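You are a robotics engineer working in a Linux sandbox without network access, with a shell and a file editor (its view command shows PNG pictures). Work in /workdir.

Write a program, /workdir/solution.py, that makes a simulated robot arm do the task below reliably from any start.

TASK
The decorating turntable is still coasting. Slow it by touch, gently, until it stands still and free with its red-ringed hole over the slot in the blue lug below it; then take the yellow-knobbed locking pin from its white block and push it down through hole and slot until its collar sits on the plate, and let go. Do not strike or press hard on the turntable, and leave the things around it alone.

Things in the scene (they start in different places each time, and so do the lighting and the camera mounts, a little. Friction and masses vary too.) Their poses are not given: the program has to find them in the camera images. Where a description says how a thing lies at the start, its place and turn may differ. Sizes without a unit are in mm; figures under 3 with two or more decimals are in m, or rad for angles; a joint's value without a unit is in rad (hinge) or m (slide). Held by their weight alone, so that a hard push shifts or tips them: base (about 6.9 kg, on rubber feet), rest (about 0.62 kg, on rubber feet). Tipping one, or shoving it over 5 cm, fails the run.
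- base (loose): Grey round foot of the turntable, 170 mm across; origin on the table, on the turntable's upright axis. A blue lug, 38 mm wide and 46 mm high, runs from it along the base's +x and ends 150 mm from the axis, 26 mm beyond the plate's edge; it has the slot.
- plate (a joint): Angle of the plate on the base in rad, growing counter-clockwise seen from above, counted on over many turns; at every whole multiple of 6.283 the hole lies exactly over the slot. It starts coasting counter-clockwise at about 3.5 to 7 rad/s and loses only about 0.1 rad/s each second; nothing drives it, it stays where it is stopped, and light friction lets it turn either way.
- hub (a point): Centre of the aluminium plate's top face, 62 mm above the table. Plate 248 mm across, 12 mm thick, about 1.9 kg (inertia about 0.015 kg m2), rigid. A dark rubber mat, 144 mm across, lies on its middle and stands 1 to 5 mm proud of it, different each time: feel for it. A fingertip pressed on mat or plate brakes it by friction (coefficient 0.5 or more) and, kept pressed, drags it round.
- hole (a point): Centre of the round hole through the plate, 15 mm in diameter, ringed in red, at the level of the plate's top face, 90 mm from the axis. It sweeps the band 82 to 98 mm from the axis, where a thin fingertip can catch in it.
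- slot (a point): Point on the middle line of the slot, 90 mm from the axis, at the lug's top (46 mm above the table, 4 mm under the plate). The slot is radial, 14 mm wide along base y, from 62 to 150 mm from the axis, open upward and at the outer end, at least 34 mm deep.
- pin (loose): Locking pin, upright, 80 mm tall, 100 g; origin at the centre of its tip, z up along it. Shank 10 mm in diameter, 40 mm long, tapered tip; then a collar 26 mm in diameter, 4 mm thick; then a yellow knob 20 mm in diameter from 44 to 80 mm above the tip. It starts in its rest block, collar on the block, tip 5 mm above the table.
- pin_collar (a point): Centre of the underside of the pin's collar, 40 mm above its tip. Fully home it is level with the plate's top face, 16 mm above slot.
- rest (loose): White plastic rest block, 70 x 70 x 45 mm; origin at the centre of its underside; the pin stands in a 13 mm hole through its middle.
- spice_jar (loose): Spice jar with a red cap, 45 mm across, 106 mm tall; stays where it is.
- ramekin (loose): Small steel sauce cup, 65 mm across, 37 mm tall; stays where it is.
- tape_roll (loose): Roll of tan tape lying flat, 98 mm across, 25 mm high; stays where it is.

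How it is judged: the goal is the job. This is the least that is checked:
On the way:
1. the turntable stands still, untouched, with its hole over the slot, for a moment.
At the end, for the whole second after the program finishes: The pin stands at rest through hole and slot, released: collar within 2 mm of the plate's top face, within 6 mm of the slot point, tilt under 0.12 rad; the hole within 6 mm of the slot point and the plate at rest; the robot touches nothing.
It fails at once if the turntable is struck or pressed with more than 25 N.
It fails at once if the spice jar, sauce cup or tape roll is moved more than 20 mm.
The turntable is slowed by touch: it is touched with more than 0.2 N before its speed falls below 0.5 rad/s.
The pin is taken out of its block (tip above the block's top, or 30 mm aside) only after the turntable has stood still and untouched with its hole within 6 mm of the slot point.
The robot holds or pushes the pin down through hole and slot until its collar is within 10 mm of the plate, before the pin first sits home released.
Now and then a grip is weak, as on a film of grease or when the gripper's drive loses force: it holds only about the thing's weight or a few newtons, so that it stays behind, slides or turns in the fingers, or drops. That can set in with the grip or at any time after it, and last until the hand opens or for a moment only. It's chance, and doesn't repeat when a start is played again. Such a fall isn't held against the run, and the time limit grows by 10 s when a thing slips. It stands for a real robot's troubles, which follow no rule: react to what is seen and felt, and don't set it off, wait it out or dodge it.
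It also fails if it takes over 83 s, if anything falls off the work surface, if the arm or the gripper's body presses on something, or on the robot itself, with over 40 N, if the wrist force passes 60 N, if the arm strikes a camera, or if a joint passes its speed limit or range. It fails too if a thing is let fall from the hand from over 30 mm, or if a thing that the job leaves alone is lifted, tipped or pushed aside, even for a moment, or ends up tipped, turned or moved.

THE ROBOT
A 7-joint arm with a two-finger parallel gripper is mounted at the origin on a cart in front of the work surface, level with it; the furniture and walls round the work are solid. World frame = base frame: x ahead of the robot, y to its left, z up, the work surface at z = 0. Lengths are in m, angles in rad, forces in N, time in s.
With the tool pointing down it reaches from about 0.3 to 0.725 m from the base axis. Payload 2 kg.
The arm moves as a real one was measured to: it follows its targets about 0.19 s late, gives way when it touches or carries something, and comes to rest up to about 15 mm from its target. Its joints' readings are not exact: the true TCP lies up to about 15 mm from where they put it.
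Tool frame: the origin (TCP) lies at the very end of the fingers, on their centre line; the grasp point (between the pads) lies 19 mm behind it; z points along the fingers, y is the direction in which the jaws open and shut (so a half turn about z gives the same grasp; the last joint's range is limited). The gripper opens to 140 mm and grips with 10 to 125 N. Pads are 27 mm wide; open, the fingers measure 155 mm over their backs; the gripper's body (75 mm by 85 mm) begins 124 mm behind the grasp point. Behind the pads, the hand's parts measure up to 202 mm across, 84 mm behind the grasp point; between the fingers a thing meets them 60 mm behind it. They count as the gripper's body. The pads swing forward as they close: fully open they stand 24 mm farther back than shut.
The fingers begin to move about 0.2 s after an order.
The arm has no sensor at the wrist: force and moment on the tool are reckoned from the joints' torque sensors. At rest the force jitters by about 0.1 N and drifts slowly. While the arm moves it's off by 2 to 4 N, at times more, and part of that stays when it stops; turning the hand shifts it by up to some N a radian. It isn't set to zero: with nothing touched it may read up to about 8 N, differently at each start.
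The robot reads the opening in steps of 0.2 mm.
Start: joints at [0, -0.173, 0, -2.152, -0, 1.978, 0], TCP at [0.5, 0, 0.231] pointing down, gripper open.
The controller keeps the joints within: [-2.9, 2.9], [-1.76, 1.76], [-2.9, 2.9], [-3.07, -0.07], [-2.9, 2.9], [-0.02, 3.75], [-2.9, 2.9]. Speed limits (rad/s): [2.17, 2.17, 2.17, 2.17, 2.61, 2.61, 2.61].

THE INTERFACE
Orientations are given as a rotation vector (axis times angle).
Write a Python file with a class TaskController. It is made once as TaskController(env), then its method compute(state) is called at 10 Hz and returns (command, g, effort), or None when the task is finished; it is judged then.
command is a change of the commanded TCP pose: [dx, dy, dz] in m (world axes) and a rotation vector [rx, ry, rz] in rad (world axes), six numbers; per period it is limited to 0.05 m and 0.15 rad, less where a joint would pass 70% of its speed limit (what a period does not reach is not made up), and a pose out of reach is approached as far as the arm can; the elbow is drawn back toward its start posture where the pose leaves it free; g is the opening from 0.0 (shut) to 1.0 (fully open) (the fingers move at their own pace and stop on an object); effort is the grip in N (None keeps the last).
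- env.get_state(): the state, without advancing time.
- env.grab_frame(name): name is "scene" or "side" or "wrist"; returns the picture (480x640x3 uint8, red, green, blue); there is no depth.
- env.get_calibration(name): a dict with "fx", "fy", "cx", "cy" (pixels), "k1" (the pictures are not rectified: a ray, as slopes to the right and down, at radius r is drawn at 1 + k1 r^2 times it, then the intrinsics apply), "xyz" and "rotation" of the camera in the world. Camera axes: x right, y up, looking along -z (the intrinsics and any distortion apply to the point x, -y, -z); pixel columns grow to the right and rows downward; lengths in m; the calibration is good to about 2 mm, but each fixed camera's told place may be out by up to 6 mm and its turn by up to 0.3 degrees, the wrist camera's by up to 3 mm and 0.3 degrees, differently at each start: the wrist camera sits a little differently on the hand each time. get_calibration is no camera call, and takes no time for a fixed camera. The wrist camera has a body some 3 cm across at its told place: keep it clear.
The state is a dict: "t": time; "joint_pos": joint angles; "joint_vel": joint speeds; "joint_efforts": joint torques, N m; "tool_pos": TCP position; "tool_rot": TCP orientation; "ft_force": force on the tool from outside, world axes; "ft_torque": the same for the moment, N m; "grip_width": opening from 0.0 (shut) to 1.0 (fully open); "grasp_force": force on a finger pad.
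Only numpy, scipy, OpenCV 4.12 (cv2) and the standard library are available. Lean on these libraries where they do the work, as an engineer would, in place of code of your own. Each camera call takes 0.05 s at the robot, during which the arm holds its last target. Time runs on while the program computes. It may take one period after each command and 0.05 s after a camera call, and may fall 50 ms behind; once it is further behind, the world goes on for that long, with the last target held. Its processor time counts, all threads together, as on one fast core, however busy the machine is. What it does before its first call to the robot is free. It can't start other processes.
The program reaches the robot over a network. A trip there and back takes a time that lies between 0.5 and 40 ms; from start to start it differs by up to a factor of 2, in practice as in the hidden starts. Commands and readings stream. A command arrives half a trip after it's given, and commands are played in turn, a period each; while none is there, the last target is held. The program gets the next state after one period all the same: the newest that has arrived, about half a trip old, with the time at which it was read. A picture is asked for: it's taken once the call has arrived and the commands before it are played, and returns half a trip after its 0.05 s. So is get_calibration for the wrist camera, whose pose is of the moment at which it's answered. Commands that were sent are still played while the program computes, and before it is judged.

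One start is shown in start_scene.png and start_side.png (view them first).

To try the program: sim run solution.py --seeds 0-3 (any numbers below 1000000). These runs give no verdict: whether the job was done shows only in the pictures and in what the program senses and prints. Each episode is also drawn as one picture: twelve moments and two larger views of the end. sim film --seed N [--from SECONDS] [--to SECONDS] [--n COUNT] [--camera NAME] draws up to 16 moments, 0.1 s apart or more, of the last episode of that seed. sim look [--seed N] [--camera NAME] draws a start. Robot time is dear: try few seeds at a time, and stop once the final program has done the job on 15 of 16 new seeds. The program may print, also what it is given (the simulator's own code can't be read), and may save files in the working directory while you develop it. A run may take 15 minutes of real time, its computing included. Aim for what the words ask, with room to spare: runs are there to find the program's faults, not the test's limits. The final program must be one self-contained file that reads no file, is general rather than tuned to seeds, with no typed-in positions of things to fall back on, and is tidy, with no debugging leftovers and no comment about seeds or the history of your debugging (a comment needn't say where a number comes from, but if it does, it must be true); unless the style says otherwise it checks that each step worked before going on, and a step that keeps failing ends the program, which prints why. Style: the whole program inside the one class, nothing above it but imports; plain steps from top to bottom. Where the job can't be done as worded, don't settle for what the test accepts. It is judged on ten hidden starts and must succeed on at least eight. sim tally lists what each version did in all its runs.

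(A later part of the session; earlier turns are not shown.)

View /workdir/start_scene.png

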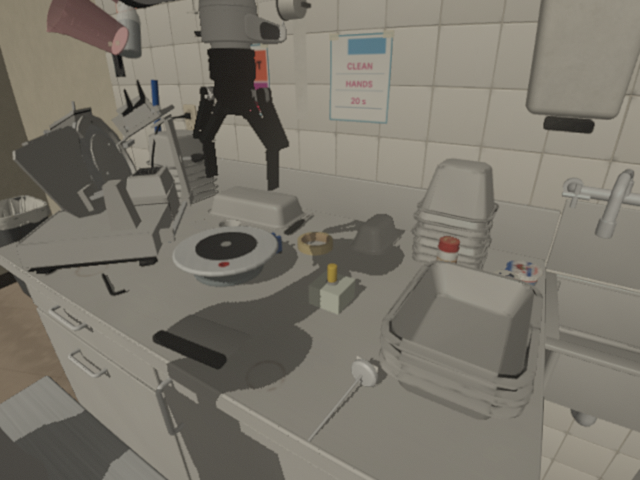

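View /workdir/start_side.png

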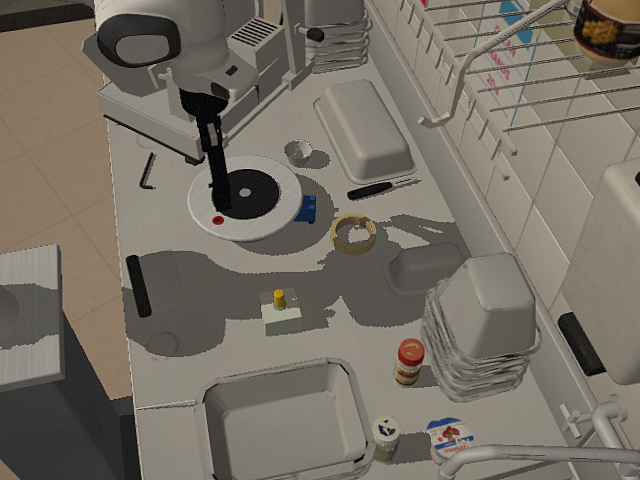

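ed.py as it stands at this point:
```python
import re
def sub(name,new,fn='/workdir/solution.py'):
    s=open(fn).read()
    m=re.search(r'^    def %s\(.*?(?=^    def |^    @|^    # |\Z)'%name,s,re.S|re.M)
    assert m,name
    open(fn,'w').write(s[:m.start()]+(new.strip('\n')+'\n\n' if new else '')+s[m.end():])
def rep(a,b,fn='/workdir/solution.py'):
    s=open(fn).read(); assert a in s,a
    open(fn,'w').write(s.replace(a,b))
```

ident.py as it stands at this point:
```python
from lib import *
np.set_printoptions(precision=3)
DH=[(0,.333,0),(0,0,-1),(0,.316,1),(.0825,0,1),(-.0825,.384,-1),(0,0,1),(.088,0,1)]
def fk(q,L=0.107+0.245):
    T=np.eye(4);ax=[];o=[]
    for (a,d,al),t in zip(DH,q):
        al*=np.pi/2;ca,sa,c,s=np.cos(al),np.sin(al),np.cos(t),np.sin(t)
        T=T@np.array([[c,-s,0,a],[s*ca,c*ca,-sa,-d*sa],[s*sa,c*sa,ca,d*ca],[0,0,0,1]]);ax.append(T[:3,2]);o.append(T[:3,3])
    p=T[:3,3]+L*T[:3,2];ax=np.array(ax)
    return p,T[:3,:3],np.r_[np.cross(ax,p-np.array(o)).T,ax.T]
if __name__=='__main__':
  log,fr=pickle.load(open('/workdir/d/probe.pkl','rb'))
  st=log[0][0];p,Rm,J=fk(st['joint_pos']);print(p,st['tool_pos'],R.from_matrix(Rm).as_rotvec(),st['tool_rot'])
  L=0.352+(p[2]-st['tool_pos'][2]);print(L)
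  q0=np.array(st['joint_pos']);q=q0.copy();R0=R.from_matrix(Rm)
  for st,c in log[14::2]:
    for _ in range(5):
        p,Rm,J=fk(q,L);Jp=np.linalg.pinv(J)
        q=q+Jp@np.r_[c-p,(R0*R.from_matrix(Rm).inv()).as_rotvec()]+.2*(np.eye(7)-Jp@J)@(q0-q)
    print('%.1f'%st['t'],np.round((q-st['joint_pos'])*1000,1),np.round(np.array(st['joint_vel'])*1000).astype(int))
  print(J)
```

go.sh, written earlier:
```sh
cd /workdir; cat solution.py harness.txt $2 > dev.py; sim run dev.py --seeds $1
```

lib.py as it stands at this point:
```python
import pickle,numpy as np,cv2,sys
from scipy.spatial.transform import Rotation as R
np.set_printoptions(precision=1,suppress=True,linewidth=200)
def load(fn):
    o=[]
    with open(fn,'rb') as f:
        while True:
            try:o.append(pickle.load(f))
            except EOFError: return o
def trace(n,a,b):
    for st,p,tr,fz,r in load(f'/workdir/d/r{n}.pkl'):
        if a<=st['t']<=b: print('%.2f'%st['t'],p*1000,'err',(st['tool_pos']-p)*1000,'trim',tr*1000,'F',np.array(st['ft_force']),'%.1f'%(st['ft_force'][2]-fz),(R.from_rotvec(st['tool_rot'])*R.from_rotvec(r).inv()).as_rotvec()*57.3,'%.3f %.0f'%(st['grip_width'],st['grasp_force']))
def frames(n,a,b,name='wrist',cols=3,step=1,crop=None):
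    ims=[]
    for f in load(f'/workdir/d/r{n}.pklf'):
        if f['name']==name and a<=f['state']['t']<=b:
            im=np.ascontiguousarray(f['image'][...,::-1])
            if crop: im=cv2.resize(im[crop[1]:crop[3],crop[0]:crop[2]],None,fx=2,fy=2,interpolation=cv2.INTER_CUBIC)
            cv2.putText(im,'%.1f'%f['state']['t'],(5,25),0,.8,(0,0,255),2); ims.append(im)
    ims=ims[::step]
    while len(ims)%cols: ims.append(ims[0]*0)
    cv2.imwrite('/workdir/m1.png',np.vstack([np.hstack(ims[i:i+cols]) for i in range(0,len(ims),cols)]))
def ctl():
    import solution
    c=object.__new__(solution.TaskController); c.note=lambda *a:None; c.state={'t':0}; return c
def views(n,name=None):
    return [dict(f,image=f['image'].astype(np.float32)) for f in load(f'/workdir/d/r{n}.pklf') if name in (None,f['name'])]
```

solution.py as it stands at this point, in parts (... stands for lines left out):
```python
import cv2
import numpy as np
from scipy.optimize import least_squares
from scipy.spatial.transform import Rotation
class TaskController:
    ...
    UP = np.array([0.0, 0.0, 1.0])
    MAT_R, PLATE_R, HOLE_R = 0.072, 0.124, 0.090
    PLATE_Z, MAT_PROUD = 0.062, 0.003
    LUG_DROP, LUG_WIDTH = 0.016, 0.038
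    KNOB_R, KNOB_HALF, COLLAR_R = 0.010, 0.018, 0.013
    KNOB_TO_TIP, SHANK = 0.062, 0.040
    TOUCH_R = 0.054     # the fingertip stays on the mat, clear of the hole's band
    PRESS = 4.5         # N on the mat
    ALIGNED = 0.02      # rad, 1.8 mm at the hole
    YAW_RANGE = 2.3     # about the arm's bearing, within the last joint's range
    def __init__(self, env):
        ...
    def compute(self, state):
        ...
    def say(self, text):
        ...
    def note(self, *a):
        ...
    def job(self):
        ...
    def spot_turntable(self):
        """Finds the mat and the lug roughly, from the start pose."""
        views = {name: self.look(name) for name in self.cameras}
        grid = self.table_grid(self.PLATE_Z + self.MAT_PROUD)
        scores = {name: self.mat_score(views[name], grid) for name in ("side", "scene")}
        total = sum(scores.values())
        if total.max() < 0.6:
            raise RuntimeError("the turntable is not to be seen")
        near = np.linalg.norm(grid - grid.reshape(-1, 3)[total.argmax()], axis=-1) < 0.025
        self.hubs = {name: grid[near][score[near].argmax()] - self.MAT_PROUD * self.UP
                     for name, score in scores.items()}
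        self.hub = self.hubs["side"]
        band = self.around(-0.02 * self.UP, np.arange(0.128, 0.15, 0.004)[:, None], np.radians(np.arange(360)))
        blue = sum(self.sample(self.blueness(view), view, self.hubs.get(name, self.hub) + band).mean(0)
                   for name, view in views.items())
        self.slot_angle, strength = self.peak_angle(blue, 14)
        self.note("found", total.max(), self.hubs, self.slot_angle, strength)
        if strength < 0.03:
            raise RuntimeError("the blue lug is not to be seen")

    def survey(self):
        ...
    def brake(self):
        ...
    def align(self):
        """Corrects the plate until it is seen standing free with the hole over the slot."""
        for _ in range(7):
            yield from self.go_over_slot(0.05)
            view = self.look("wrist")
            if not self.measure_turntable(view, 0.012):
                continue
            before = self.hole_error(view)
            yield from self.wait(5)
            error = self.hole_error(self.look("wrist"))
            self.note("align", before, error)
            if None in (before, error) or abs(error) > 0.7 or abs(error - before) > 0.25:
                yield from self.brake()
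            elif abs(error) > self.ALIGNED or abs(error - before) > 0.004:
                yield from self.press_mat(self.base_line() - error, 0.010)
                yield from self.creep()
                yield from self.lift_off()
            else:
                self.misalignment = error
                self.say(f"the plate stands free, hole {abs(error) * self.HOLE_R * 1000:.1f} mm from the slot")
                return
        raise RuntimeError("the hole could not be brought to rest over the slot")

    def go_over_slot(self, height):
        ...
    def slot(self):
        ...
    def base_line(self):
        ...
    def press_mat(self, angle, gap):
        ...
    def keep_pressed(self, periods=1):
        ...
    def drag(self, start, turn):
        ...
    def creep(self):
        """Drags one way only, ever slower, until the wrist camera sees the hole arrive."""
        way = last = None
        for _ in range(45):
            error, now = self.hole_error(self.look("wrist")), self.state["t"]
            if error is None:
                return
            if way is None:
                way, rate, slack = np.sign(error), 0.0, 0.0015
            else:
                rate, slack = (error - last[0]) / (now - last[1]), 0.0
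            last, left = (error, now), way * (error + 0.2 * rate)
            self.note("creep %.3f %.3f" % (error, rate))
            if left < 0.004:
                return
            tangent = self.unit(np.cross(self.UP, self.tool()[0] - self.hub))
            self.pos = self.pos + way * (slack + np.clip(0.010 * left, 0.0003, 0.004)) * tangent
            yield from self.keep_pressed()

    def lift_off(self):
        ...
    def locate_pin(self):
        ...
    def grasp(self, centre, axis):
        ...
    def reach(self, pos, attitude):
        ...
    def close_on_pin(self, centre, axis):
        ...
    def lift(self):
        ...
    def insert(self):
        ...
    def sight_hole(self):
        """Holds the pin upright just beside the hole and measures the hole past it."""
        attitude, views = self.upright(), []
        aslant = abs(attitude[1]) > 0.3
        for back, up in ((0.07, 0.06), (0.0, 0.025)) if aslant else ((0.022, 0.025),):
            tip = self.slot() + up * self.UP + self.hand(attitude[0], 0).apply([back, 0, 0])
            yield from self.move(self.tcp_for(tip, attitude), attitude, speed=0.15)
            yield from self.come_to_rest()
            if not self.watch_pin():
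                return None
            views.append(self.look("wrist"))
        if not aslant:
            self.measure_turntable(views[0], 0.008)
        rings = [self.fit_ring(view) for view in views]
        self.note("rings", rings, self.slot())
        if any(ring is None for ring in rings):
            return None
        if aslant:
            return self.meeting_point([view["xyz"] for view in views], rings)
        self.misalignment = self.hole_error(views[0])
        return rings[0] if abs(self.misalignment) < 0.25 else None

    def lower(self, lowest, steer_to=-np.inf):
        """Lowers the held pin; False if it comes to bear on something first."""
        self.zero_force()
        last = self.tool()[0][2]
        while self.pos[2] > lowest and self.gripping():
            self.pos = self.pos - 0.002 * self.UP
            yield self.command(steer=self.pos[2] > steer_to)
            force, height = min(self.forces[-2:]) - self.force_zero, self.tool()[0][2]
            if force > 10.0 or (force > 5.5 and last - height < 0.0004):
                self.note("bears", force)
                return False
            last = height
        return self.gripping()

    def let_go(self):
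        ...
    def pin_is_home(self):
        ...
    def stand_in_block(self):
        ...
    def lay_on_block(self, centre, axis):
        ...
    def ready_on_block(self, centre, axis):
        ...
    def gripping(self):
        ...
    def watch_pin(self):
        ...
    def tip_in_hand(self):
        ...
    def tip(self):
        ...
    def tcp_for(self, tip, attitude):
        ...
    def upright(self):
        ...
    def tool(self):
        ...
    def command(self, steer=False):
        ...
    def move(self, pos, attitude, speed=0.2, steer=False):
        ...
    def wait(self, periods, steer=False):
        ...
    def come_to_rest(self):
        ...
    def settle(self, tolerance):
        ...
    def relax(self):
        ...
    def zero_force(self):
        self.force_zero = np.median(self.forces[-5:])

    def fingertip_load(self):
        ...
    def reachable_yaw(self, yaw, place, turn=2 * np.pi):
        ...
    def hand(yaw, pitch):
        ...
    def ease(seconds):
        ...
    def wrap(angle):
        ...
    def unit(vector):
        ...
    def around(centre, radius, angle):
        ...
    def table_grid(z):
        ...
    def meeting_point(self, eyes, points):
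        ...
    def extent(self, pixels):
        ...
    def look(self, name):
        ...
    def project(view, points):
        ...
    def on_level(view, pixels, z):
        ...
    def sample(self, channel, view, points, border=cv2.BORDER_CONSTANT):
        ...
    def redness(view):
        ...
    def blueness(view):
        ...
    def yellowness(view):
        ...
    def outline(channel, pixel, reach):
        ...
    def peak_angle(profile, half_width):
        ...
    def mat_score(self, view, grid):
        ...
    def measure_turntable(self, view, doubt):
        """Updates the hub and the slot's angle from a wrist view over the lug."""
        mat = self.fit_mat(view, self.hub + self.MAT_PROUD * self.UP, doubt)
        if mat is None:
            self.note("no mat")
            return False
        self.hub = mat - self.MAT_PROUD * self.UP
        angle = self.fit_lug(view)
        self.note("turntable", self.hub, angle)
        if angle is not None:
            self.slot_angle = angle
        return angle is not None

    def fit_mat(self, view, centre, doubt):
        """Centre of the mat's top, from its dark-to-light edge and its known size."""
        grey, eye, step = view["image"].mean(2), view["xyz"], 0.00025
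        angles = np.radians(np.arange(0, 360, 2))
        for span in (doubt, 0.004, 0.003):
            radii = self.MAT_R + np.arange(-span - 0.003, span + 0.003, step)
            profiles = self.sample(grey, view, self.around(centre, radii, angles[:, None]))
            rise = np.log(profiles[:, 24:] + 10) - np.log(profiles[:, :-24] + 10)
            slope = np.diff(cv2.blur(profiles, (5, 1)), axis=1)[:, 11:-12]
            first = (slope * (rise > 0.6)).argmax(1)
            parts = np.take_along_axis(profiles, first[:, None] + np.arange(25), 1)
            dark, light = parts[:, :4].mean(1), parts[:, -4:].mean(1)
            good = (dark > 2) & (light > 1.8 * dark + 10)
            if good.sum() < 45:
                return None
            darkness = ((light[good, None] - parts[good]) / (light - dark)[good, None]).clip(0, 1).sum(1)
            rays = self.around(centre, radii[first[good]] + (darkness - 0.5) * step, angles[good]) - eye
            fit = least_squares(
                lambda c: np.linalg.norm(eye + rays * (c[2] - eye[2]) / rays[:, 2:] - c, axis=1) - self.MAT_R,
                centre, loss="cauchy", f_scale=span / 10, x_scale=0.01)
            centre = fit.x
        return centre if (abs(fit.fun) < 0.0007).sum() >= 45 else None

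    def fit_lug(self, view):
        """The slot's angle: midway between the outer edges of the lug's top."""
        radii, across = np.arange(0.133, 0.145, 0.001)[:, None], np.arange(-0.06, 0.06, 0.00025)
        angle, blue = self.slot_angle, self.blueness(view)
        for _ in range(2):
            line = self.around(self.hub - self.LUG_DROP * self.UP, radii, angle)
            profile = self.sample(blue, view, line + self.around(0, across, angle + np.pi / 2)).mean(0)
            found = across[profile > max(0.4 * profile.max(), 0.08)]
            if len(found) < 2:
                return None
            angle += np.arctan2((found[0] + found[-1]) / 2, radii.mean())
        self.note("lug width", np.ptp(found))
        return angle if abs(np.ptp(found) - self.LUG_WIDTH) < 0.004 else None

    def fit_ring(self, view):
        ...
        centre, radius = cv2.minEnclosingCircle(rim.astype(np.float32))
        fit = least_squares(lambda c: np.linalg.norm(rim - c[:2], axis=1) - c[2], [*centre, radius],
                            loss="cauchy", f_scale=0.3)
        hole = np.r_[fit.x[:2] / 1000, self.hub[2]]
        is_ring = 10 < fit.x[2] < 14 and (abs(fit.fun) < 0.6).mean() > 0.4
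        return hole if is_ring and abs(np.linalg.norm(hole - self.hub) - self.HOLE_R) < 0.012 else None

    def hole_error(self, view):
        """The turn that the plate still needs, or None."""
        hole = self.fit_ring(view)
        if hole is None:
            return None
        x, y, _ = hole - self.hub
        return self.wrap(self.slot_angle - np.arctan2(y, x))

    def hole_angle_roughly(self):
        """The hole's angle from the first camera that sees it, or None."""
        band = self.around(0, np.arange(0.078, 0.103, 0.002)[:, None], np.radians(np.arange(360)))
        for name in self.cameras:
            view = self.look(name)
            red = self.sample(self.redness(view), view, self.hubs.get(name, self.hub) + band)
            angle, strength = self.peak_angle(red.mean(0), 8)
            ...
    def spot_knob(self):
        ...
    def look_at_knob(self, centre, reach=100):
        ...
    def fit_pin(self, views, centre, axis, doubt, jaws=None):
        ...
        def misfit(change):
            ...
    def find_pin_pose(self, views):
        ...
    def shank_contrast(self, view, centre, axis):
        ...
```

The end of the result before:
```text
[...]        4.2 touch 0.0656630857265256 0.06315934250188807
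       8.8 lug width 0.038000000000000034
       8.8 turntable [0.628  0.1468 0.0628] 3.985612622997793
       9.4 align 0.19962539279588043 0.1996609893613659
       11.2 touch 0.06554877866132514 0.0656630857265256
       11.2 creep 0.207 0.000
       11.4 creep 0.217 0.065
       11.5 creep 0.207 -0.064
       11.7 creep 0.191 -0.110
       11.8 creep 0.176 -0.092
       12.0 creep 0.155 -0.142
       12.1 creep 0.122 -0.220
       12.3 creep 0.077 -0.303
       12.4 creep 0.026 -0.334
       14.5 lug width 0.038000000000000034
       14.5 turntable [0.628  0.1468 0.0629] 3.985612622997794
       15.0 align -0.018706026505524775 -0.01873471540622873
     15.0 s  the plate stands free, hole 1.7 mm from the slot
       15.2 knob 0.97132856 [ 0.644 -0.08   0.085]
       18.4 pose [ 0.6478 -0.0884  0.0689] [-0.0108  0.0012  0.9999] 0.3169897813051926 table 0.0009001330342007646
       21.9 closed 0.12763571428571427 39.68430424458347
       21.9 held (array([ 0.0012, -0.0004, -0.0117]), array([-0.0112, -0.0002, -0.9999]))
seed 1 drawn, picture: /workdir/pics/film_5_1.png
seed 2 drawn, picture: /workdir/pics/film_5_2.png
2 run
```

```bash
cd /workdir; rm d/r*; cat > harness.txt <<'E'


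import pickle, time, os
np.set_printoptions(precision=4, suppress=True, linewidth=200)
Base = TaskController
class TaskController(Base):
    def __init__(self, env):
        self.nl, self.nf = 0, 0
        Base.__init__(self, env)
        self.fn = '/workdir/d/r%d' % (int(self.cameras['side']['xyz'][0] * 1e7) % 10000)
        os.makedirs(self.fn, exist_ok=True)
        for f in os.listdir(self.fn): os.remove(self.fn + '/' + f)
        print(self.fn)
    def note(self, *a):
        print("   %.1f" % self.state["t"], *a)
    def look(self, name):
        v = Base.look(self, name)
        d = dict(v, name=name, image=v['image'].astype(np.uint8), state=dict(self.state), hub=getattr(self, 'hub', None), slot_angle=getattr(self, 'slot_angle', None), held=self.held)
        self.nf += 1
        with open(self.fn + '/f%04d' % self.nf, 'wb') as f: pickle.dump(d, f)
        return v
    def compute(self, state):
        out = Base.compute(self, state)
        with open(self.fn + '/log', 'ab') as f: pickle.dump((dict(state), self.pos.copy(), self.trim.copy(), getattr(self, 'force_zero', 0), self.rot.as_rotvec()), f)
        return out
E
python3 - <<'E'
from ed import *
rep("load(f'/workdir/d/r{n}.pkl')","load(f'/workdir/d/r{n}/log')",'lib.py')
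rep("load(f'/workdir/d/r{n}.pklf')","allf(n)",'lib.py')
open('lib.py','a').write('''
import glob
def allf(n): return [load(f)[0] for f in sorted(glob.glob(f'/workdir/d/r{n}/f*'))]
''')
rep('''            error, now = self.hole_error(self.look("wrist")), self.state["t"]
''','''            error, now = self.hole_error(self.look("wrist")), self.state["t"]
''')
sub('hole_error','''
    def hole_error(self, view):
        """The turn that the plate still needs, or None. Hub and hole come from the same picture."""
        mat = self.fit_mat(view, self.hub + self.MAT_PROUD * self.UP, (0.006,))
        hole = self.fit_ring(view)
        if mat is None or hole is None:
            return None
        x, y, _ = self.on_level(view, self.project(view, hole), mat[2] - self.MAT_PROUD)[0] - mat
        return self.wrap(self.slot_angle - np.arctan2(y, x))
''')
rep("def fit_mat(self, view, centre, doubt):","def fit_mat(self, view, centre, spans):")
rep("for span in (doubt, 0.004, 0.003):","for span in spans:")
rep("self.MAT_PROUD * self.UP, doubt)","self.MAT_PROUD * self.UP, (doubt, 0.004, 0.003))")
rep("abs(np.ptp(found) - self.LUG_WIDTH) < 0.004","abs(np.ptp(found) - self.LUG_WIDTH) < 0.005")
rep('''        self.misalignment = self.hole_error(views[0])
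        return rings[0] if abs(self.misalignment) < 0.25 else None''','''        x, y, _ = rings[0] - self.hub
        self.misalignment = self.wrap(self.slot_angle - np.arctan2(y, x))
        return rings[0] if abs(self.misalignment) < 0.25 else None''')
rep("0.2 * rate","0.25 * rate")
rep("np.clip(0.010 * left, 0.0003, 0.004)","np.clip(0.008 * left, 0.0003, 0.004)")
E
bash go.sh 1-3
```

```text
seed 1: ran (38.39 s)
  peaks (forces smoothed over 0.04 s; joint_speed as a share of its limit): {'wrist_N': 10.18, 'joint_speed': 0.4}
  printed:
    /workdir/d/r328
       0.1 found 2.6798768 {'side': array([ 0.532, -0.136,  0.062]), 'scene': array([ 0.528, -0.132,  0.062])} 2.616605219132083 0.50153345
       1.8 lug width 0.03550000000000003
       1.8 turntable [ 0.5336 -0.1448  0.0623] 2.502482322161315
       3.8 touch 0.06582290469542194 0.0653079374168111
       8.7 lug width 0.03600000000000003
       8.7 turntable [ 0.5338 -0.1433  0.0625] 2.505189896772359
       9.3 align 0.0579712502482157 0.057985913186873184
       11.0 touch 0.06548876946612371 0.06582290469542194
       11.0 creep 0.055 0.000
       11.2 creep 0.047 -0.050
       11.3 creep 0.042 -0.035
       11.5 creep 0.041 -0.003
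       11.6 creep 0.040 -0.010
       11.8 creep 0.036 -0.026
       11.9 creep 0.031 -0.032
       12.1 creep 0.027 -0.025
       12.2 creep 0.024 -0.021
       12.4 creep 0.021 -0.017
       12.5 creep 0.018 -0.024
       12.7 creep 0.014 -0.027
       12.8 creep 0.010 -0.023
       13.0 creep 0.007 -0.023
       15.0 lug width 0.03600000000000003
       15.0 turntable [ 0.5338 -0.1433  0.0625] 2.50518989677236
       15.6 align -0.0029450739680698668 -0.0026214620858904247
     15.6 s  the plate stands free, hole 0.2 mm from the slot
       15.8 knob 0.3357074 [0.644 0.264 0.012]
       19.4 knob 0.9965042 [0.552 0.152 0.065]
       22.4 pose [0.5589 0.1473 0.0695] [-0.0291  0.0239  0.9993] 0.3356752132178781 table 0.0004913102170439054
       25.9 closed 0.12763571428571427 40.46730970032513
       25.9 held (array([-0.0005,  0.0024, -0.0093]), array([-0.0077,  0.    , -1.    ]))
       30.6 lug width 0.03200000000000003
       30.6 turntable [ 0.534  -0.144   0.0648] None
       30.6 rings [array([ 0.4613, -0.0911,  0.0648])] [ 0.4616 -0.0905  0.0648]
       35.3 bears 7.4424054537922455
       35.3 gap -0.004551895536583167
       37.0 home [ 0.0019  0.0004 -0.    ] 0.1989280357754376
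     37.0 s  the pin is home and released
seed 2: ran (39.18 s)
  peaks (forces smoothed over 0.04 s; joint_speed as a share of its limit): {'wrist_N': 9.28, 'joint_speed': 0.28}
  printed:
    /workdir/d/r1118
       0.1 found 2.7428284 {'side': array([0.624, 0.16 , 0.062]), 'scene': array([0.612, 0.152, 0.062])} 4.039703106881898 0.48543435
       2.1 lug width 0.037750000000000034
       2.1 turntable [0.6284 0.1453 0.0602] 3.9820025303777924
       4.2 touch 0.0656630857265256 0.06315934250188807
       8.8 lug width 0.038000000000000034
       8.8 turntable [0.628  0.1468 0.0628] 3.985612622997793
       9.4 align 0.19974632310031737 0.19987323011828728
       11.2 touch 0.06554867016397503 0.0656630857265256
       11.2 creep 0.191 0.000
       11.4 creep 0.201 0.067
       11.5 creep 0.193 -0.051
       11.7 creep 0.181 -0.081
       11.8 creep 0.179 -0.015
       12.0 creep 0.171 -0.054
       12.1 creep 0.151 -0.131
       12.3 creep 0.122 -0.191
       12.4 creep 0.087 -0.234
       12.6 creep 0.051 -0.239
       14.6 lug width 0.038000000000000034
       14.6 turntable [0.628  0.1468 0.0628] 3.985612622997794
       15.2 align 0.026046604493966896 0.02591359673827398
       16.9 touch 0.06554214286137724 0.06554867016397503
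       16.9 creep 0.017 0.000
       17.1 creep 0.022 0.037
       17.2 creep 0.018 -0.028
       17.4 creep 0.013 -0.038
       19.4 lug width 0.038000000000000034
       19.4 turntable [0.628  0.1468 0.0629] 3.985612622997795
       20.0 align 0.019805768426092385 0.019901132330574
     20.0 s  the plate stands free, hole 1.8 mm from the slot
       20.1 knob 0.96175134 [ 0.648 -0.076  0.065]
       23.4 pose [ 0.6478 -0.0885  0.0689] [-0.0129  0.0046  0.9999] 0.25786590094909806 table 0.0008608746936664968
       26.9 closed 0.12763571428571427 39.64821770496201
       26.9 held (array([ 0.0012, -0.0003, -0.0117]), array([-0.0112, -0.0002, -0.9999]))
       31.1 moved in hand (array([ 0.0012, -0.0004, -0.0079]), array([-0.0054, -0.0002, -1.    ])) 0.41893712812931233
       31.2 lug width 0.037750000000000034
       31.2 turntable [0.6282 0.1459 0.0617] 3.9856126229977957
       31.2 rings [array([0.5671, 0.0797, 0.0617])] [0.5684 0.0786 0.0617]
       36.1 bears 6.3468013175325035
       36.1 gap 0.0014515258899175515
       37.8 home [-0.0018  0.001   0.0006] 0.25260312145534114
     37.8 s  the pin is home and released
seed 3: ran (54.19 s)
  peaks (forces smoothed over 0.04 s; joint_speed as a share of its limit): {'wrist_N': 10.82, 'joint_speed': 0.49}
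  printed:
    /workdir/d/r644
       0.1 found 2.6793125 {'side': array([ 0.572, -0.08 ,  0.062]), 'scene': array([ 0.56 , -0.076,  0.062])} 0.40113743386667483 0.3162364
       3.5 lug width 0.03750000000000003
       3.5 turntable [ 0.5673 -0.0891  0.0626] 0.448034430904835
       5.7 touch 0.06574903964655608 0.06556232971534608
       12.5 lug width 0.03750000000000003
       12.5 turntable [ 0.5675 -0.0876  0.062 ] 0.4489369577355955
       13.1 align -0.11780782394961564 -0.11800052315991394
       14.8 touch 0.0654761090199022 0.06574903964655608
       14.8 creep -0.124 0.000
       15.0 creep -0.126 -0.009
       15.1 creep -0.122 0.023
       15.3 creep -0.112 0.067
       15.4 creep -0.105 0.046
       15.6 creep -0.097 0.053
       15.7 creep -0.085 0.076
       15.9 creep -0.073 0.086
       16.0 creep -0.061 0.077
       16.2 creep -0.053 0.051
       16.3 creep -0.049 0.030
       16.5 creep -0.046 0.020
       16.6 creep -0.041 0.031
       16.8 creep -0.036 0.033
       16.9 creep -0.031 0.036
       17.1 creep -0.026 0.028
       17.2 creep -0.022 0.027
       17.4 creep -0.018 0.026
       17.5 creep -0.013 0.033
       17.7 creep -0.009 0.027
       19.8 lug width 0.03750000000000003
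       19.8 turntable [ 0.5674 -0.0877  0.062 ] 0.4489369577355963
       20.3 align -0.0037804354682835495 -0.0036948306219737326
     20.3 s  the plate stands free, hole 0.3 mm from the slot
       20.4 knob 0.608243 [0.58  0.156 0.065]
       26.4 pose [0.5917 0.1588 0.0692] [-0.0134  0.0148  0.9998] 0.32569950566150835 table -1.5159262636135762e-05
       33.1 closed 0.12644285714285713 39.880479611456394
       33.1 held (array([ 0.0004,  0.0002, -0.0099]), array([ 0.0098, -0.0001, -1.    ]))
       37.7 lug width 0.03750000000000003
       37.7 turntable [ 0.5676 -0.0884  0.0648] 0.44713190554439014
       37.7 rings [array([ 0.6487, -0.0494,  0.0648])] [ 0.6487 -0.0495  0.0648]
       41.8 bears 5.96053348417524
       41.8 gap 0.036712204831938544
     41.8 s  the pin is stopped 37 mm short
       43.7 lug width 0.03750000000000003
       43.7 turntable [ 0.5679 -0.0886  0.065 ] 0.4471319055443909
       43.7 rings [array([ 0.6442, -0.0413,  0.065 ])] [ 0.649  -0.0497  0.065 ]
       51.1 bears 5.712328370438245
       51.1 gap -0.0022257200900318436
       52.8 home [ 0.0002  0.0028 -0.0001] 0.24317290301632966
     52.8 s  the pin is home and released
seed 1 drawn, picture: /workdir/pics/film_8_1.png
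seed 2 drawn, picture: /workdir/pics/film_8_2.png
seed 3 drawn, picture: /workdir/pics/film_8_3.png
3 run
```

```bash
cd /workdir; python3 - <<'E'
from lib import *
trace(644,37.5,42.5)
ims=[]
for n,ts in ((328,(25.9,30.6,32.2,37)),(1118,(26.9,29,31.1,36.1)),(644,(33.1,37.7,39.9,41.8))):
    F=[f for f in allf(n) if f['name']=='wrist']
    for t in ts:
        f=min(F,key=lambda f:abs(f['state']['t']-t)); im=cv2.resize(np.ascontiguousarray(f['image'][80:340,200:440,::-1]),None,fx=2,fy=2,interpolation=cv2.INTER_CUBIC)
        cv2.putText(im,'%.1f'%f['state']['t'],(5,25),0,.8,(0,0,255),2); ims.append(im)
cv2.imwrite('m1.png',np.vstack([np.hstack(ims[i:i+4]) for i in (0,4,8)]))
print([ (round(l[0]['t'],1),round(l[0]['grasp_force']),round(l[0]['grip_width'],3)) for l in load('d/r1118/log') if 28<l[0]['t']<31.5])
E
```

View /workdir/m1.png

```text
37.53 [632.1 -62.8 139.1] err [-0.7  1.  -2.7] trim [-0. -0.  0.] F [ 2.3 -1.5 -0.4] -1.1 [-0.2 -0.9 -0.4] 0.126 40
37.63 [632.8 -62.2 138.5] err [-1.3  0.5 -2.2] trim [-0.  -0.2  0.8] F [ 2.5 -1.9 -1.2] -1.8 [-0.1 -0.9 -0.4] 0.126 40
37.83 [634.7 -60.7 137. ] err [-3.2 -0.9 -0.8] trim [-0.1 -0.4  1.6] F [ 0.9 -2.7 -1.3] -2.0 [-0.  -0.9 -0.4] 0.126 40
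37.93 [637.5 -58.6 134.9] err [-5.9 -2.8  1.8] trim [-0.1 -0.6  2.2] F [ 0.1 -1.4 -1.5] -2.2 [ 0.  -0.9 -0.4] 0.126 40
38.03 [640.6 -56.1 132.5] err [-8.3 -4.4  5.1] trim [-0.2 -0.9  2.5] F [-1.4 -2.2 -0.4] -1.0 [ 0.1 -0.9 -0.3] 0.126 40
38.13 [643.7 -53.6 130.1] err [-9.9 -5.4  7.9] trim [-0.1 -1.2  2.2] F [ 1.6 -3.4 -0.8] -1.5 [ 0.2 -0.9 -0.2] 0.126 40
38.23 [646.4 -51.5 127.9] err [-10.7  -5.5   8.9] trim [ 0.1 -1.5  1.7] F [ 0.3 -4.4 -0.6] -1.3 [ 0.2 -0.9 -0. ] 0.126 40
38.33 [648.3 -49.9 126.5] err [-10.5  -4.7   7.7] trim [ 0.7 -1.8  1.2] F [ 0.6 -2.4 -1.3] -1.9 [ 0.3 -0.8  0.2] 0.126 40
38.43 [649.  -49.4 125.9] err [-9.  -3.   4.6] trim [ 1.6 -2.   1.1] F [-0.2 -3.1  0.2] -0.5 [ 0.3 -0.7  0.4] 0.126 40
38.53 [649.  -49.4 125.9] err [-6.3 -1.2  1.1] trim [ 2.5 -2.3  1.4] F [ 1.4 -2.9 -1.4] -2.0 [ 0.3 -0.5  0.6] 0.126 40
38.63 [649.  -49.4 125.9] err [-3.2 -0.2 -1.2] trim [ 3.1 -2.4  1.9] F [ 0.9 -1.6  1.4] 0.7 [ 0.3 -0.5  0.7] 0.126 40
38.73 [649.  -49.4 125.9] err [ 0.   0.1 -1.9] trim [ 2.9 -2.5  2.4] F [ 1.4 -1.5 -2.9] -3.6 [ 0.3 -0.6  0.7] 0.126 40
38.83 [649.  -49.4 125.9] err [ 2.3 -0.2 -1.4] trim [ 2.1 -2.5  2.8] F [ 0.2 -2.  -1.3] -2.0 [ 0.4 -0.8  0.7] 0.126 40
38.93 [649.  -49.4 125.9] err [ 3.1 -0.4 -0.6] trim [ 1.  -2.4  2.9] F [-1.3 -1.4 -1.6] -2.2 [ 0.4 -0.9  0.7] 0.126 40
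39.03 [649.  -49.4 125.9] err [ 3.1 -0.4 -0.5] trim [-0.1 -2.4  3.1] F [-0.1 -0.8 -0.3] -1.0 [ 0.4 -0.9  0.7] 0.126 40
39.13 [649.  -49.4 125.9] err [ 3.  -0.3 -0.6] trim [-1.2 -2.4  3.2] F [ 0.4 -0.3  0.3] -0.4 [ 0.5 -0.8  0.7] 0.126 40
39.23 [649.  -49.4 125.9] err [ 3.  -0.2 -0.6] trim [-2.2 -2.4  3.4] F [ 0.1 -1.1  0.1] -0.5 [ 0.5 -0.8  0.7] 0.126 40
39.33 [649.  -49.4 125.9] err [ 3.  -0.  -0.6] trim [-3.3 -2.4  3.6] F [ 0.9 -0.7  0.6] -0.1 [ 0.6 -0.8  0.7] 0.126 40
39.43 [649.  -49.4 125.9] err [ 2.9 -0.1 -0.7] trim [-4.3 -2.5  3.7] F [ 0.8 -0.5  0.4] -0.3 [ 0.6 -0.8  0.7] 0.126 40
39.53 [649.  -49.4 125.9] err [ 2.9 -0.2 -0.7] trim [-5.3 -2.5  3.9] F [ 0.6 -0.3  0.7] 0.1 [ 0.6 -0.8  0.7] 0.126 40
39.63 [649.  -49.4 125.9] err [ 2.8 -0.4 -0.7] trim [-6.3 -2.5  4.1] F [ 0.4 -0.6  2.2] 1.5 [ 0.6 -0.8  0.7] 0.126 40
39.73 [649.  -49.4 125.9] err [ 2.6 -0.5 -0.9] trim [-7.2 -2.4  4.4] F [ 0.6 -1.6  1.3] 0.7 [ 0.6 -0.8  0.7] 0.126 40
39.83 [649.  -49.4 125.9] err [ 2.1 -0.6 -1.3] trim [-8.  -2.4  4.8] F [ 0.5 -1.7  0.7] -0.0 [ 0.6 -0.7  0.7] 0.126 40
39.93 [649.  -49.4 125.9] err [ 1.4 -0.6 -1.4] trim [-8.6 -2.4  5.1] F [-1.2 -2.3  0.6] -0.0 [ 0.6 -0.7  0.7] 0.126 40
40.03 [649.  -49.4 125.9] err [ 0.8 -0.5 -1.1] trim [-9.  -2.4  5.4] F [ 0.3 -2.2 -0.3] -0.9 [ 0.6 -0.7  0.7] 0.126 40
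40.13 [649.  -49.4 125.9] err [ 0.5 -0.5 -0.5] trim [-9.3 -2.4  5.6] F [ 0.5 -1.8 -1.5] -2.1 [ 0.6 -0.7  0.7] 0.126 40
40.23 [649.  -49.4 125.9] err [ 0.3 -0.4  0.1] trim [-9.6 -2.4  5.5] F [ 0.7 -1.5 -1.5] -2.2 [ 0.6 -0.7  0.7] 0.126 40
40.33 [649.  -49.4 123.9] err [ 0.1 -0.4  2.4] trim [-9.8 -2.4  5.4] F [ 0.4 -2.4 -2.2] -0.8 [ 0.6 -0.8  0.7] 0.126 40
40.48 [649.  -49.4 121.9] err [-0.4 -0.4  4.1] trim [-9.8 -2.4  5.4] F [ 1.4 -3.4 -1.4] 0.1 [ 0.6 -0.7  0.7] 0.126 40
40.58 [649.  -49.4 119.9] err [-1.1 -0.4  5.4] trim [-9.7 -2.4  5.6] F [ 2.2 -1.9 -1.3] 0.2 [ 0.6 -0.6  0.7] 0.126 40
40.68 [649.  -49.4 117.9] err [-2.3 -0.3  6.2] trim [-9.2 -2.5  5.5] F [-0.  -1.8 -0.4] 1.0 [ 0.6 -0.5  0.7] 0.126 40
40.78 [649.  -49.4 115.9] err [-3.5 -0.3  7.1] trim [-8.3 -2.6  5.2] F [-0.8 -1.5  0.1] 1.6 [ 0.6 -0.3  0.7] 0.126 40
40.88 [649.  -49.4 113.9] err [-4.4 -0.2  8.2] trim [-7.2 -2.7  4.6] F [ 0.5 -1.5  0.3] 1.7 [ 0.7 -0.2  0.7] 0.126 40
40.98 [649.  -49.4 111.9] err [-5.2 -0.1  9.4] trim [-6.  -2.8  3.6] F [ 1.8 -3.1 -0.1] 1.4 [ 0.7 -0.1  0.7] 0.126 40
41.08 [649.  -49.4 109.9] err [-5.8 -0.  10.3] trim [-4.9 -2.9  2.5] F [ 1.1 -1.4  0.2] 1.7 [ 0.7 -0.   0.7] 0.126 40
41.18 [649.  -49.4 107.9] err [-6.5  0.  10. ] trim [-3.8 -3.1  1.4] F [ 2.2 -1.7 -1.6] -0.2 [0.7 0.2 0.6] 0.126 40
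41.28 [649.  -49.4 105.9] err [-7.7  0.   8.6] trim [-2.7 -3.2  0.6] F [ 1.3 -1.4  2.9] 4.3 [0.7 0.5 0.6] 0.126 40
41.38 [649.  -49.4 103.9] err [-7.2 -0.2 10.3] trim [-1.6 -3.3 -0.5] F [ 2.7 -1.6  3.9] 5.3 [0.7 0.4 0.6] 0.126 40
41.48 [649.1 -49.5 101.9] err [-7.1 -0.7 12.3] trim [-0.4 -3.3 -1.6] F [ 0.9 -1.7  4. ] 1.1 [0.7 0.4 0.6] 0.126 40
41.58 [649.1 -49.5  99.9] err [-6.7 -1.1 14.1] trim [ 0.7 -3.2 -2.7] F [ 1.  -0.7  6.2] 3.3 [0.7 0.4 0.6] 0.126 40
41.68 [649.1 -49.5  97.9] err [-6.3 -1.6 15.9] trim [ 1.8 -3.1 -3.8] F [-2.1 -1.9  8.8] 6.0 [0.6 0.3 0.6] 0.126 40
41.78 [649.1 -49.5  99.5] err [-5.9 -2.3 14.1] trim [ 1.7 -2.9 -3.6] F [-2.  -2.5 10.1] 7.2 [0.6 0.2 0.6] 0.126 40
41.93 [649.1 -49.5 103.5] err [-5.2 -3.2 10. ] trim [ 1.4 -2.5 -3.1] F [-2.1 -3.2 12.7] 9.8 [0.5 0.2 0.6] 0.126 41
42.03 [649.1 -49.5 109. ] err [-5.1 -3.6  4.6] trim [ 1.1 -1.9 -2.3] F [-2.  -3.1 10.3] 7.5 [0.4 0.2 0.6] 0.126 41
42.13 [649.1 -49.5 115. ] err [-4.8 -3.4 -1.3] trim [ 0.7 -1.2 -1.5] F [-0.5 -4.   7.4] 4.5 [0.4 0.1 0.6] 0.126 40
42.23 [649.1 -49.5 120.6] err [-4.5 -2.5 -6.5] trim [ 0.4 -0.6 -0.8] F [-0.7 -3.7  1.9] -0.9 [0.5 0.1 0.6] 0.126 40
42.33 [649.1 -49.5 124.6] err [ -4.1  -1.  -10.3] trim [ 0.1 -0.2 -0.2] F [ 1.2 -0.9 -0.5] -3.4 [0.5 0.1 0.6] 0.126 40
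42.43 [649.1 -49.5 126.2] err [ -3.4   0.6 -11.4] trim [ 0. -0. -0.] F [-0.  -1.1 -1.8] -4.6 [0.6 0.  0.7] 0.126 40
[(28.0, 39, 0.128), (28.2, 39, 0.128), (28.3, 40, 0.128), (28.5, 39, 0.128), (28.6, 39, 0.128), (28.8, 39, 0.128), (28.9, 39, 0.128), (29.1, 39, 0.128), (29.2, 8, 0.138), (29.3, 45, 0.124), (29.4, 45, 0.124), (29.5, 45, 0.124), (29.6, 45, 0.124), (29.7, 45, 0.124), (29.8, 45, 0.124), (29.9, 45, 0.124), (30.0, 45, 0.124), (30.1, 45, 0.124), (30.2, 45, 0.124), (30.3, 45, 0.124), (30.4, 45, 0.124), (30.5, 45, 0.124), (30.6, 45, 0.124), (30.7, 45, 0.124), (30.8, 45, 0.124), (30.9, 45, 0.124), (31.0, 45, 0.124), (31.1, 45, 0.124), (31.3, 45, 0.124), (31.4, 45, 0.124)]
```

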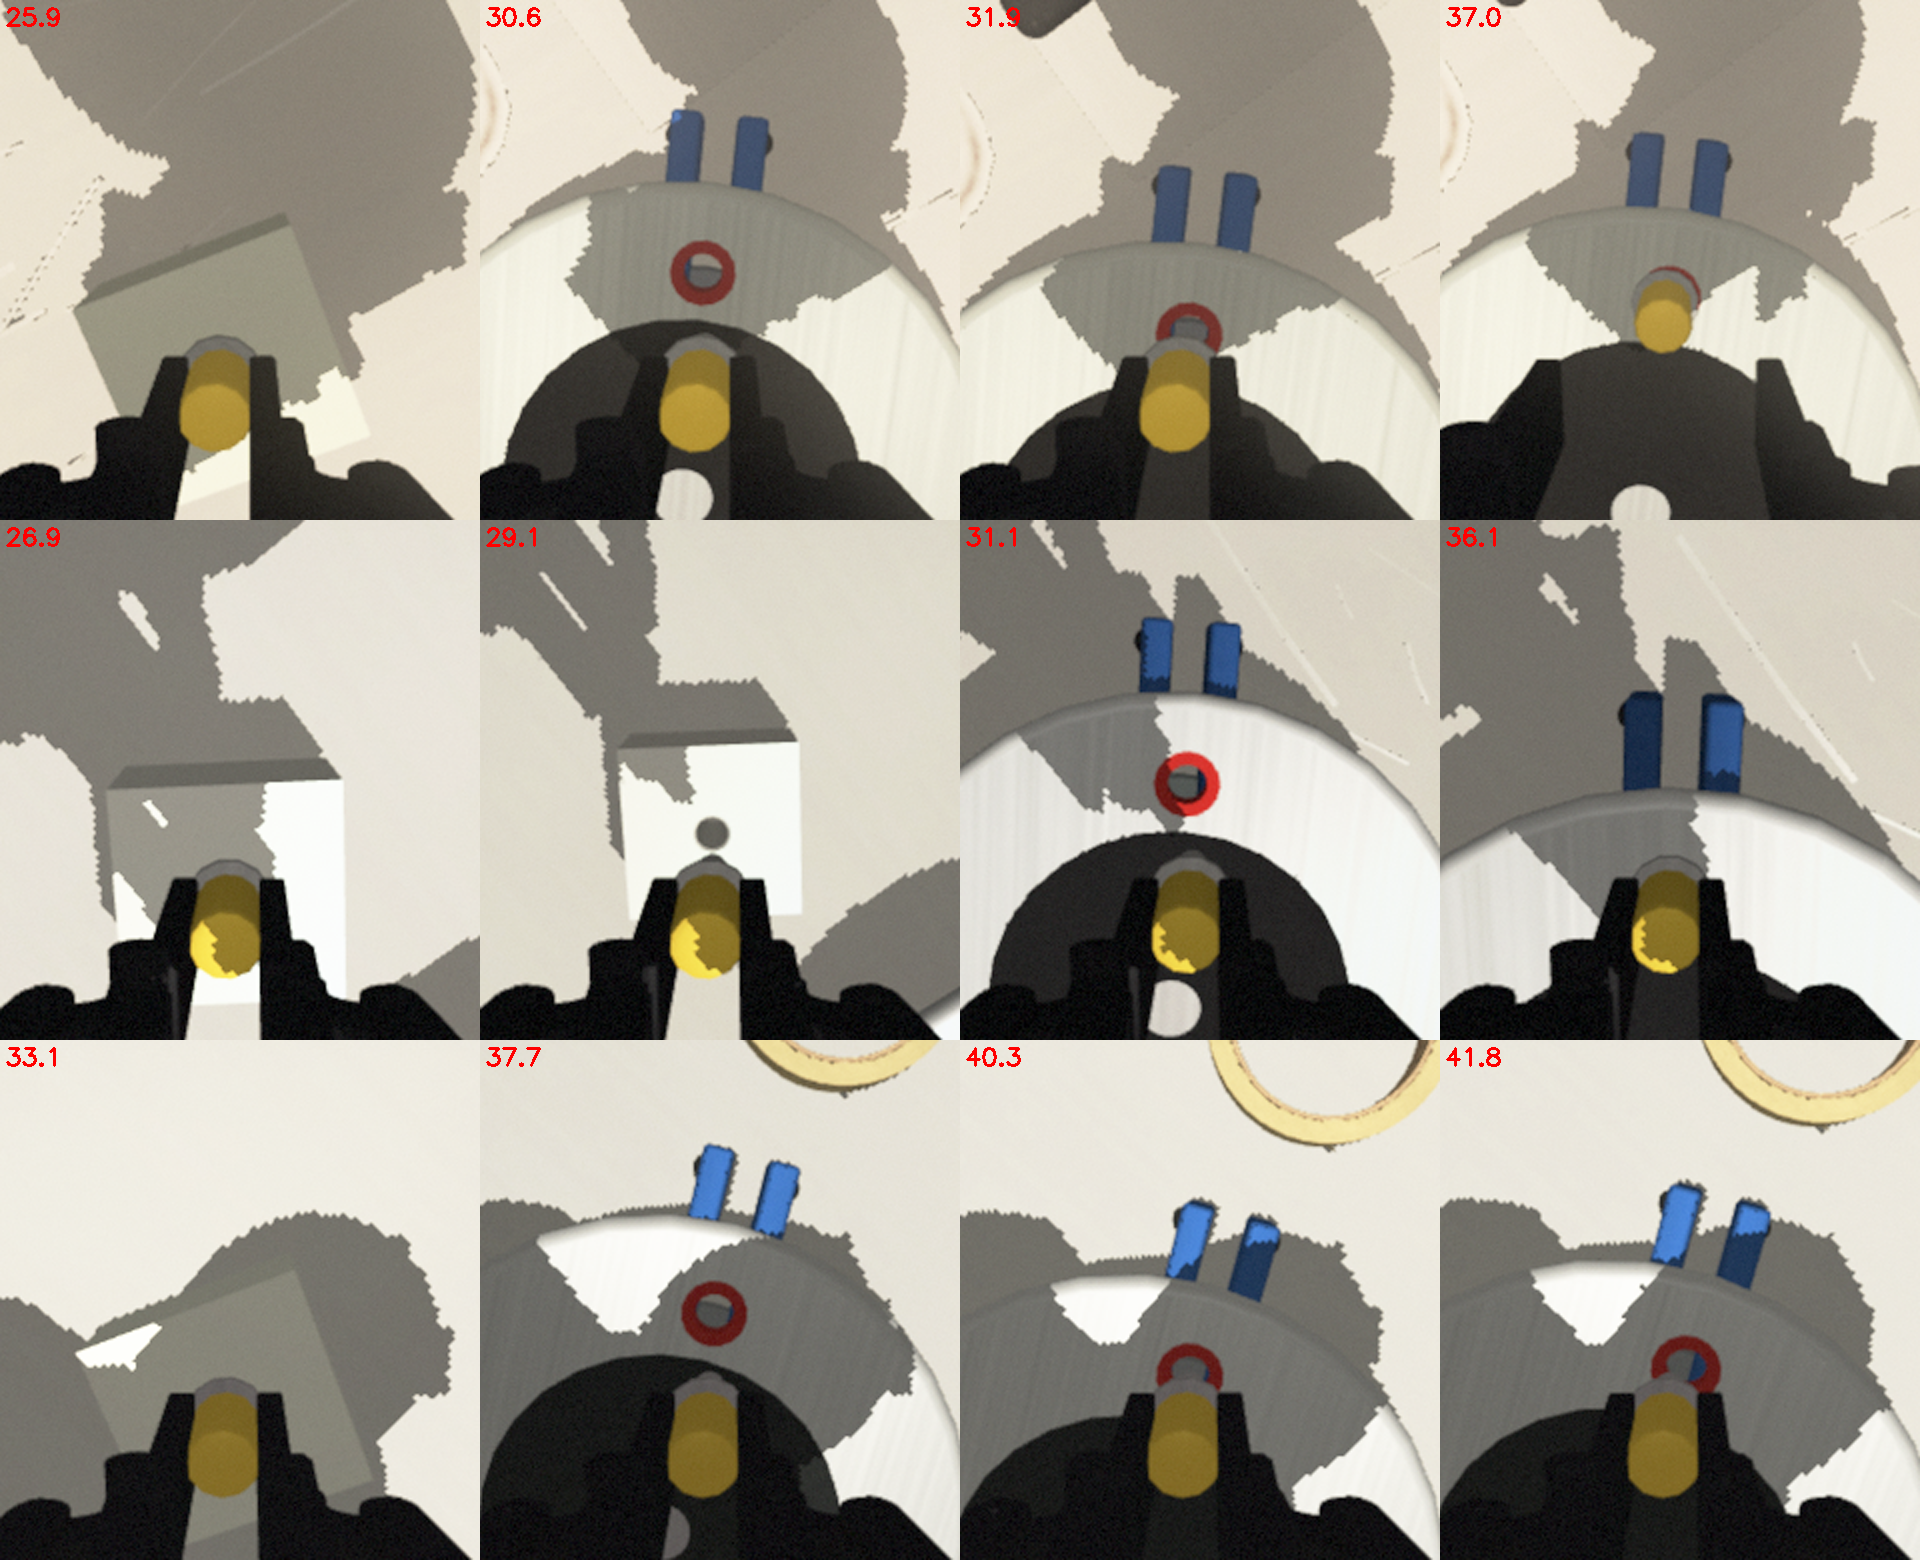

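```bash
cd /workdir; cat > simc.py <<'E'
from ident import *
q0=np.array([0,-.173,0,-2.152,0,1.978,0]); R0=R.from_matrix(fk(q0)[1])
def ik(p):
    q=q0.copy()
    for _ in range(30):
        x,Rm,J=fk(q,.351); q+=.5*np.linalg.pinv(J)@np.r_[p-x,(R0*R.from_matrix(Rm).inv()).as_rotvec()]
    return q
Js=[fk(ik(np.array([x,.05,.12])),.351)[2] for x in (.43,.5,.57,.65,.72)]
D=np.array([6,15,7,16,12,15,11])*1e-3
def run(J,rng,P,I,h0,hl,v,kick,zs,gate,dither=0):
    Jp=np.linalg.pinv(J); d=D*rng.uniform(.7,1.3,7); b=rng.normal(0,.003,7)
    a=rng.uniform(0,6.28); st=np.array([.022*np.cos(a),.022*np.sin(a),h0,0,0,0])
    q=Jp@st+d*rng.choice([-1,1],7)+b; trim=np.zeros(6); prev=Jp@st; hist=[st]*3; vel=np.zeros(7); g=st.copy(); worst=0; held=0
    for k in range(80):
        x=J@q; tip=np.array([x[0]-.05*x[4],x[1]+.05*x[3],x[2]])
        if tip[2]<.001: worst=max(worst,np.hypot(*tip[:2]))
        if tip[2]<-.004: return worst*1000,k
        u=min((k+1)/hl,1); g=g.copy(); g[:2]=st[:2]*(1-u*u*(3-2*u))
        e=np.hypot(*tip[:2])
        g[2]-=v*(.25 if gate and tip[2]<.014 and e>.002 else 1)*(k>=zs)
        if k==zs: trim[2]-=kick
        err=np.r_[np.clip(hist[-3][:3]-tip,-.004,.004),0,0,0]; err[2]=0; hist.append(g)
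        trim+=err*[I,.16,0,0,0,0]
        c=Jp@(g+trim+err*[P,.15,0,0,0,0])
        for j in range(10):
            r=prev+(c-prev)*j/10+b-q; w=np.sign(r)*np.maximum(abs(r)-d,0)/.17
            vel+=(w-vel)*.2; q=q+vel*.01
        prev=c
    return 99,k
for a in [(.6,.28,.025,7,.002,0,15,0),(.6,.28,.04,7,.002,0,0,0),(.6,.28,.04,7,.002,.008,0,0),(.6,.28,.04,7,.002,.008,0,1),(.6,.28,.05,7,.002,.008,0,0),(.6,.28,.05,7,.002,.008,0,1),(.6,.28,.04,7,.0015,.012,0,1),(.6,.28,.06,7,.003,.008,0,1),(.9,.35,.05,7,.002,.008,0,1),(.6,.2,.05,7,.002,.008,0,1),(.6,.28,.05,7,.002,.014,0,1)]:
    rng=np.random.default_rng(0); r=np.array([[run(J,rng,*a) for i in range(40)] for J in Js])
    print(a,np.round(r[...,0].mean(1),1),np.round(np.percentile(r[...,0],95,axis=1),1),r[...,1].mean().round())
E
python3 simc.py
```

```text
(0.6, 0.28, 0.025, 7, 0.002, 0, 15, 0) [2.  1.9 1.6 1.9 1.5] [9.3 8.  6.6 7.4 5.3] 37.0
(0.6, 0.28, 0.04, 7, 0.002, 0, 0, 0) [1.8 2.6 2.7 2.5 2.6] [8.5 9.7 7.1 6.6 6.7] 29.0
(0.6, 0.28, 0.04, 7, 0.002, 0.008, 0, 0) [2.6 3.7 3.5 3.3 2.2] [ 8.3 10.3  7.7  9.   5.8] 25.0
(0.6, 0.28, 0.04, 7, 0.002, 0.008, 0, 1) [1.9 2.1 2.3 1.9 2.1] [6.6 6.8 6.6 6.3 5.2] 30.0
(0.6, 0.28, 0.05, 7, 0.002, 0.008, 0, 0) [1.7 2.1 2.4 2.  2.3] [9.7 8.6 9.2 8.6 6.1] 31.0
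(0.6, 0.28, 0.05, 7, 0.002, 0.008, 0, 1) [1.  1.2 1.5 1.5 1.9] [2.5 3.7 5.  4.3 5.5] 33.0
(0.6, 0.28, 0.04, 7, 0.0015, 0.012, 0, 1) [1.3 1.3 1.7 1.8 1.8] [2.2 3.1 4.9 6.8 5.7] 35.0
(0.6, 0.28, 0.06, 7, 0.003, 0.008, 0, 1) [1.3 1.7 2.4 1.7 2.4] [2.9 4.5 9.  4.6 7.3] 27.0
(0.9, 0.35, 0.05, 7, 0.002, 0.008, 0, 1) [0.7 0.9 1.1 1.2 1.3] [2.3 2.1 2.3 2.2 2.9] 33.0
(0.6, 0.2, 0.05, 7, 0.002, 0.008, 0, 1) [1.6 1.8 2.1 1.7 2.2] [5.4 6.4 6.2 5.1 6. ] 35.0
(0.6, 0.28, 0.05, 7, 0.002, 0.014, 0, 1) [1.4 1.7 1.9 1.6 2.2] [6.7 6.8 5.1 4.5 6.5] 31.0
```

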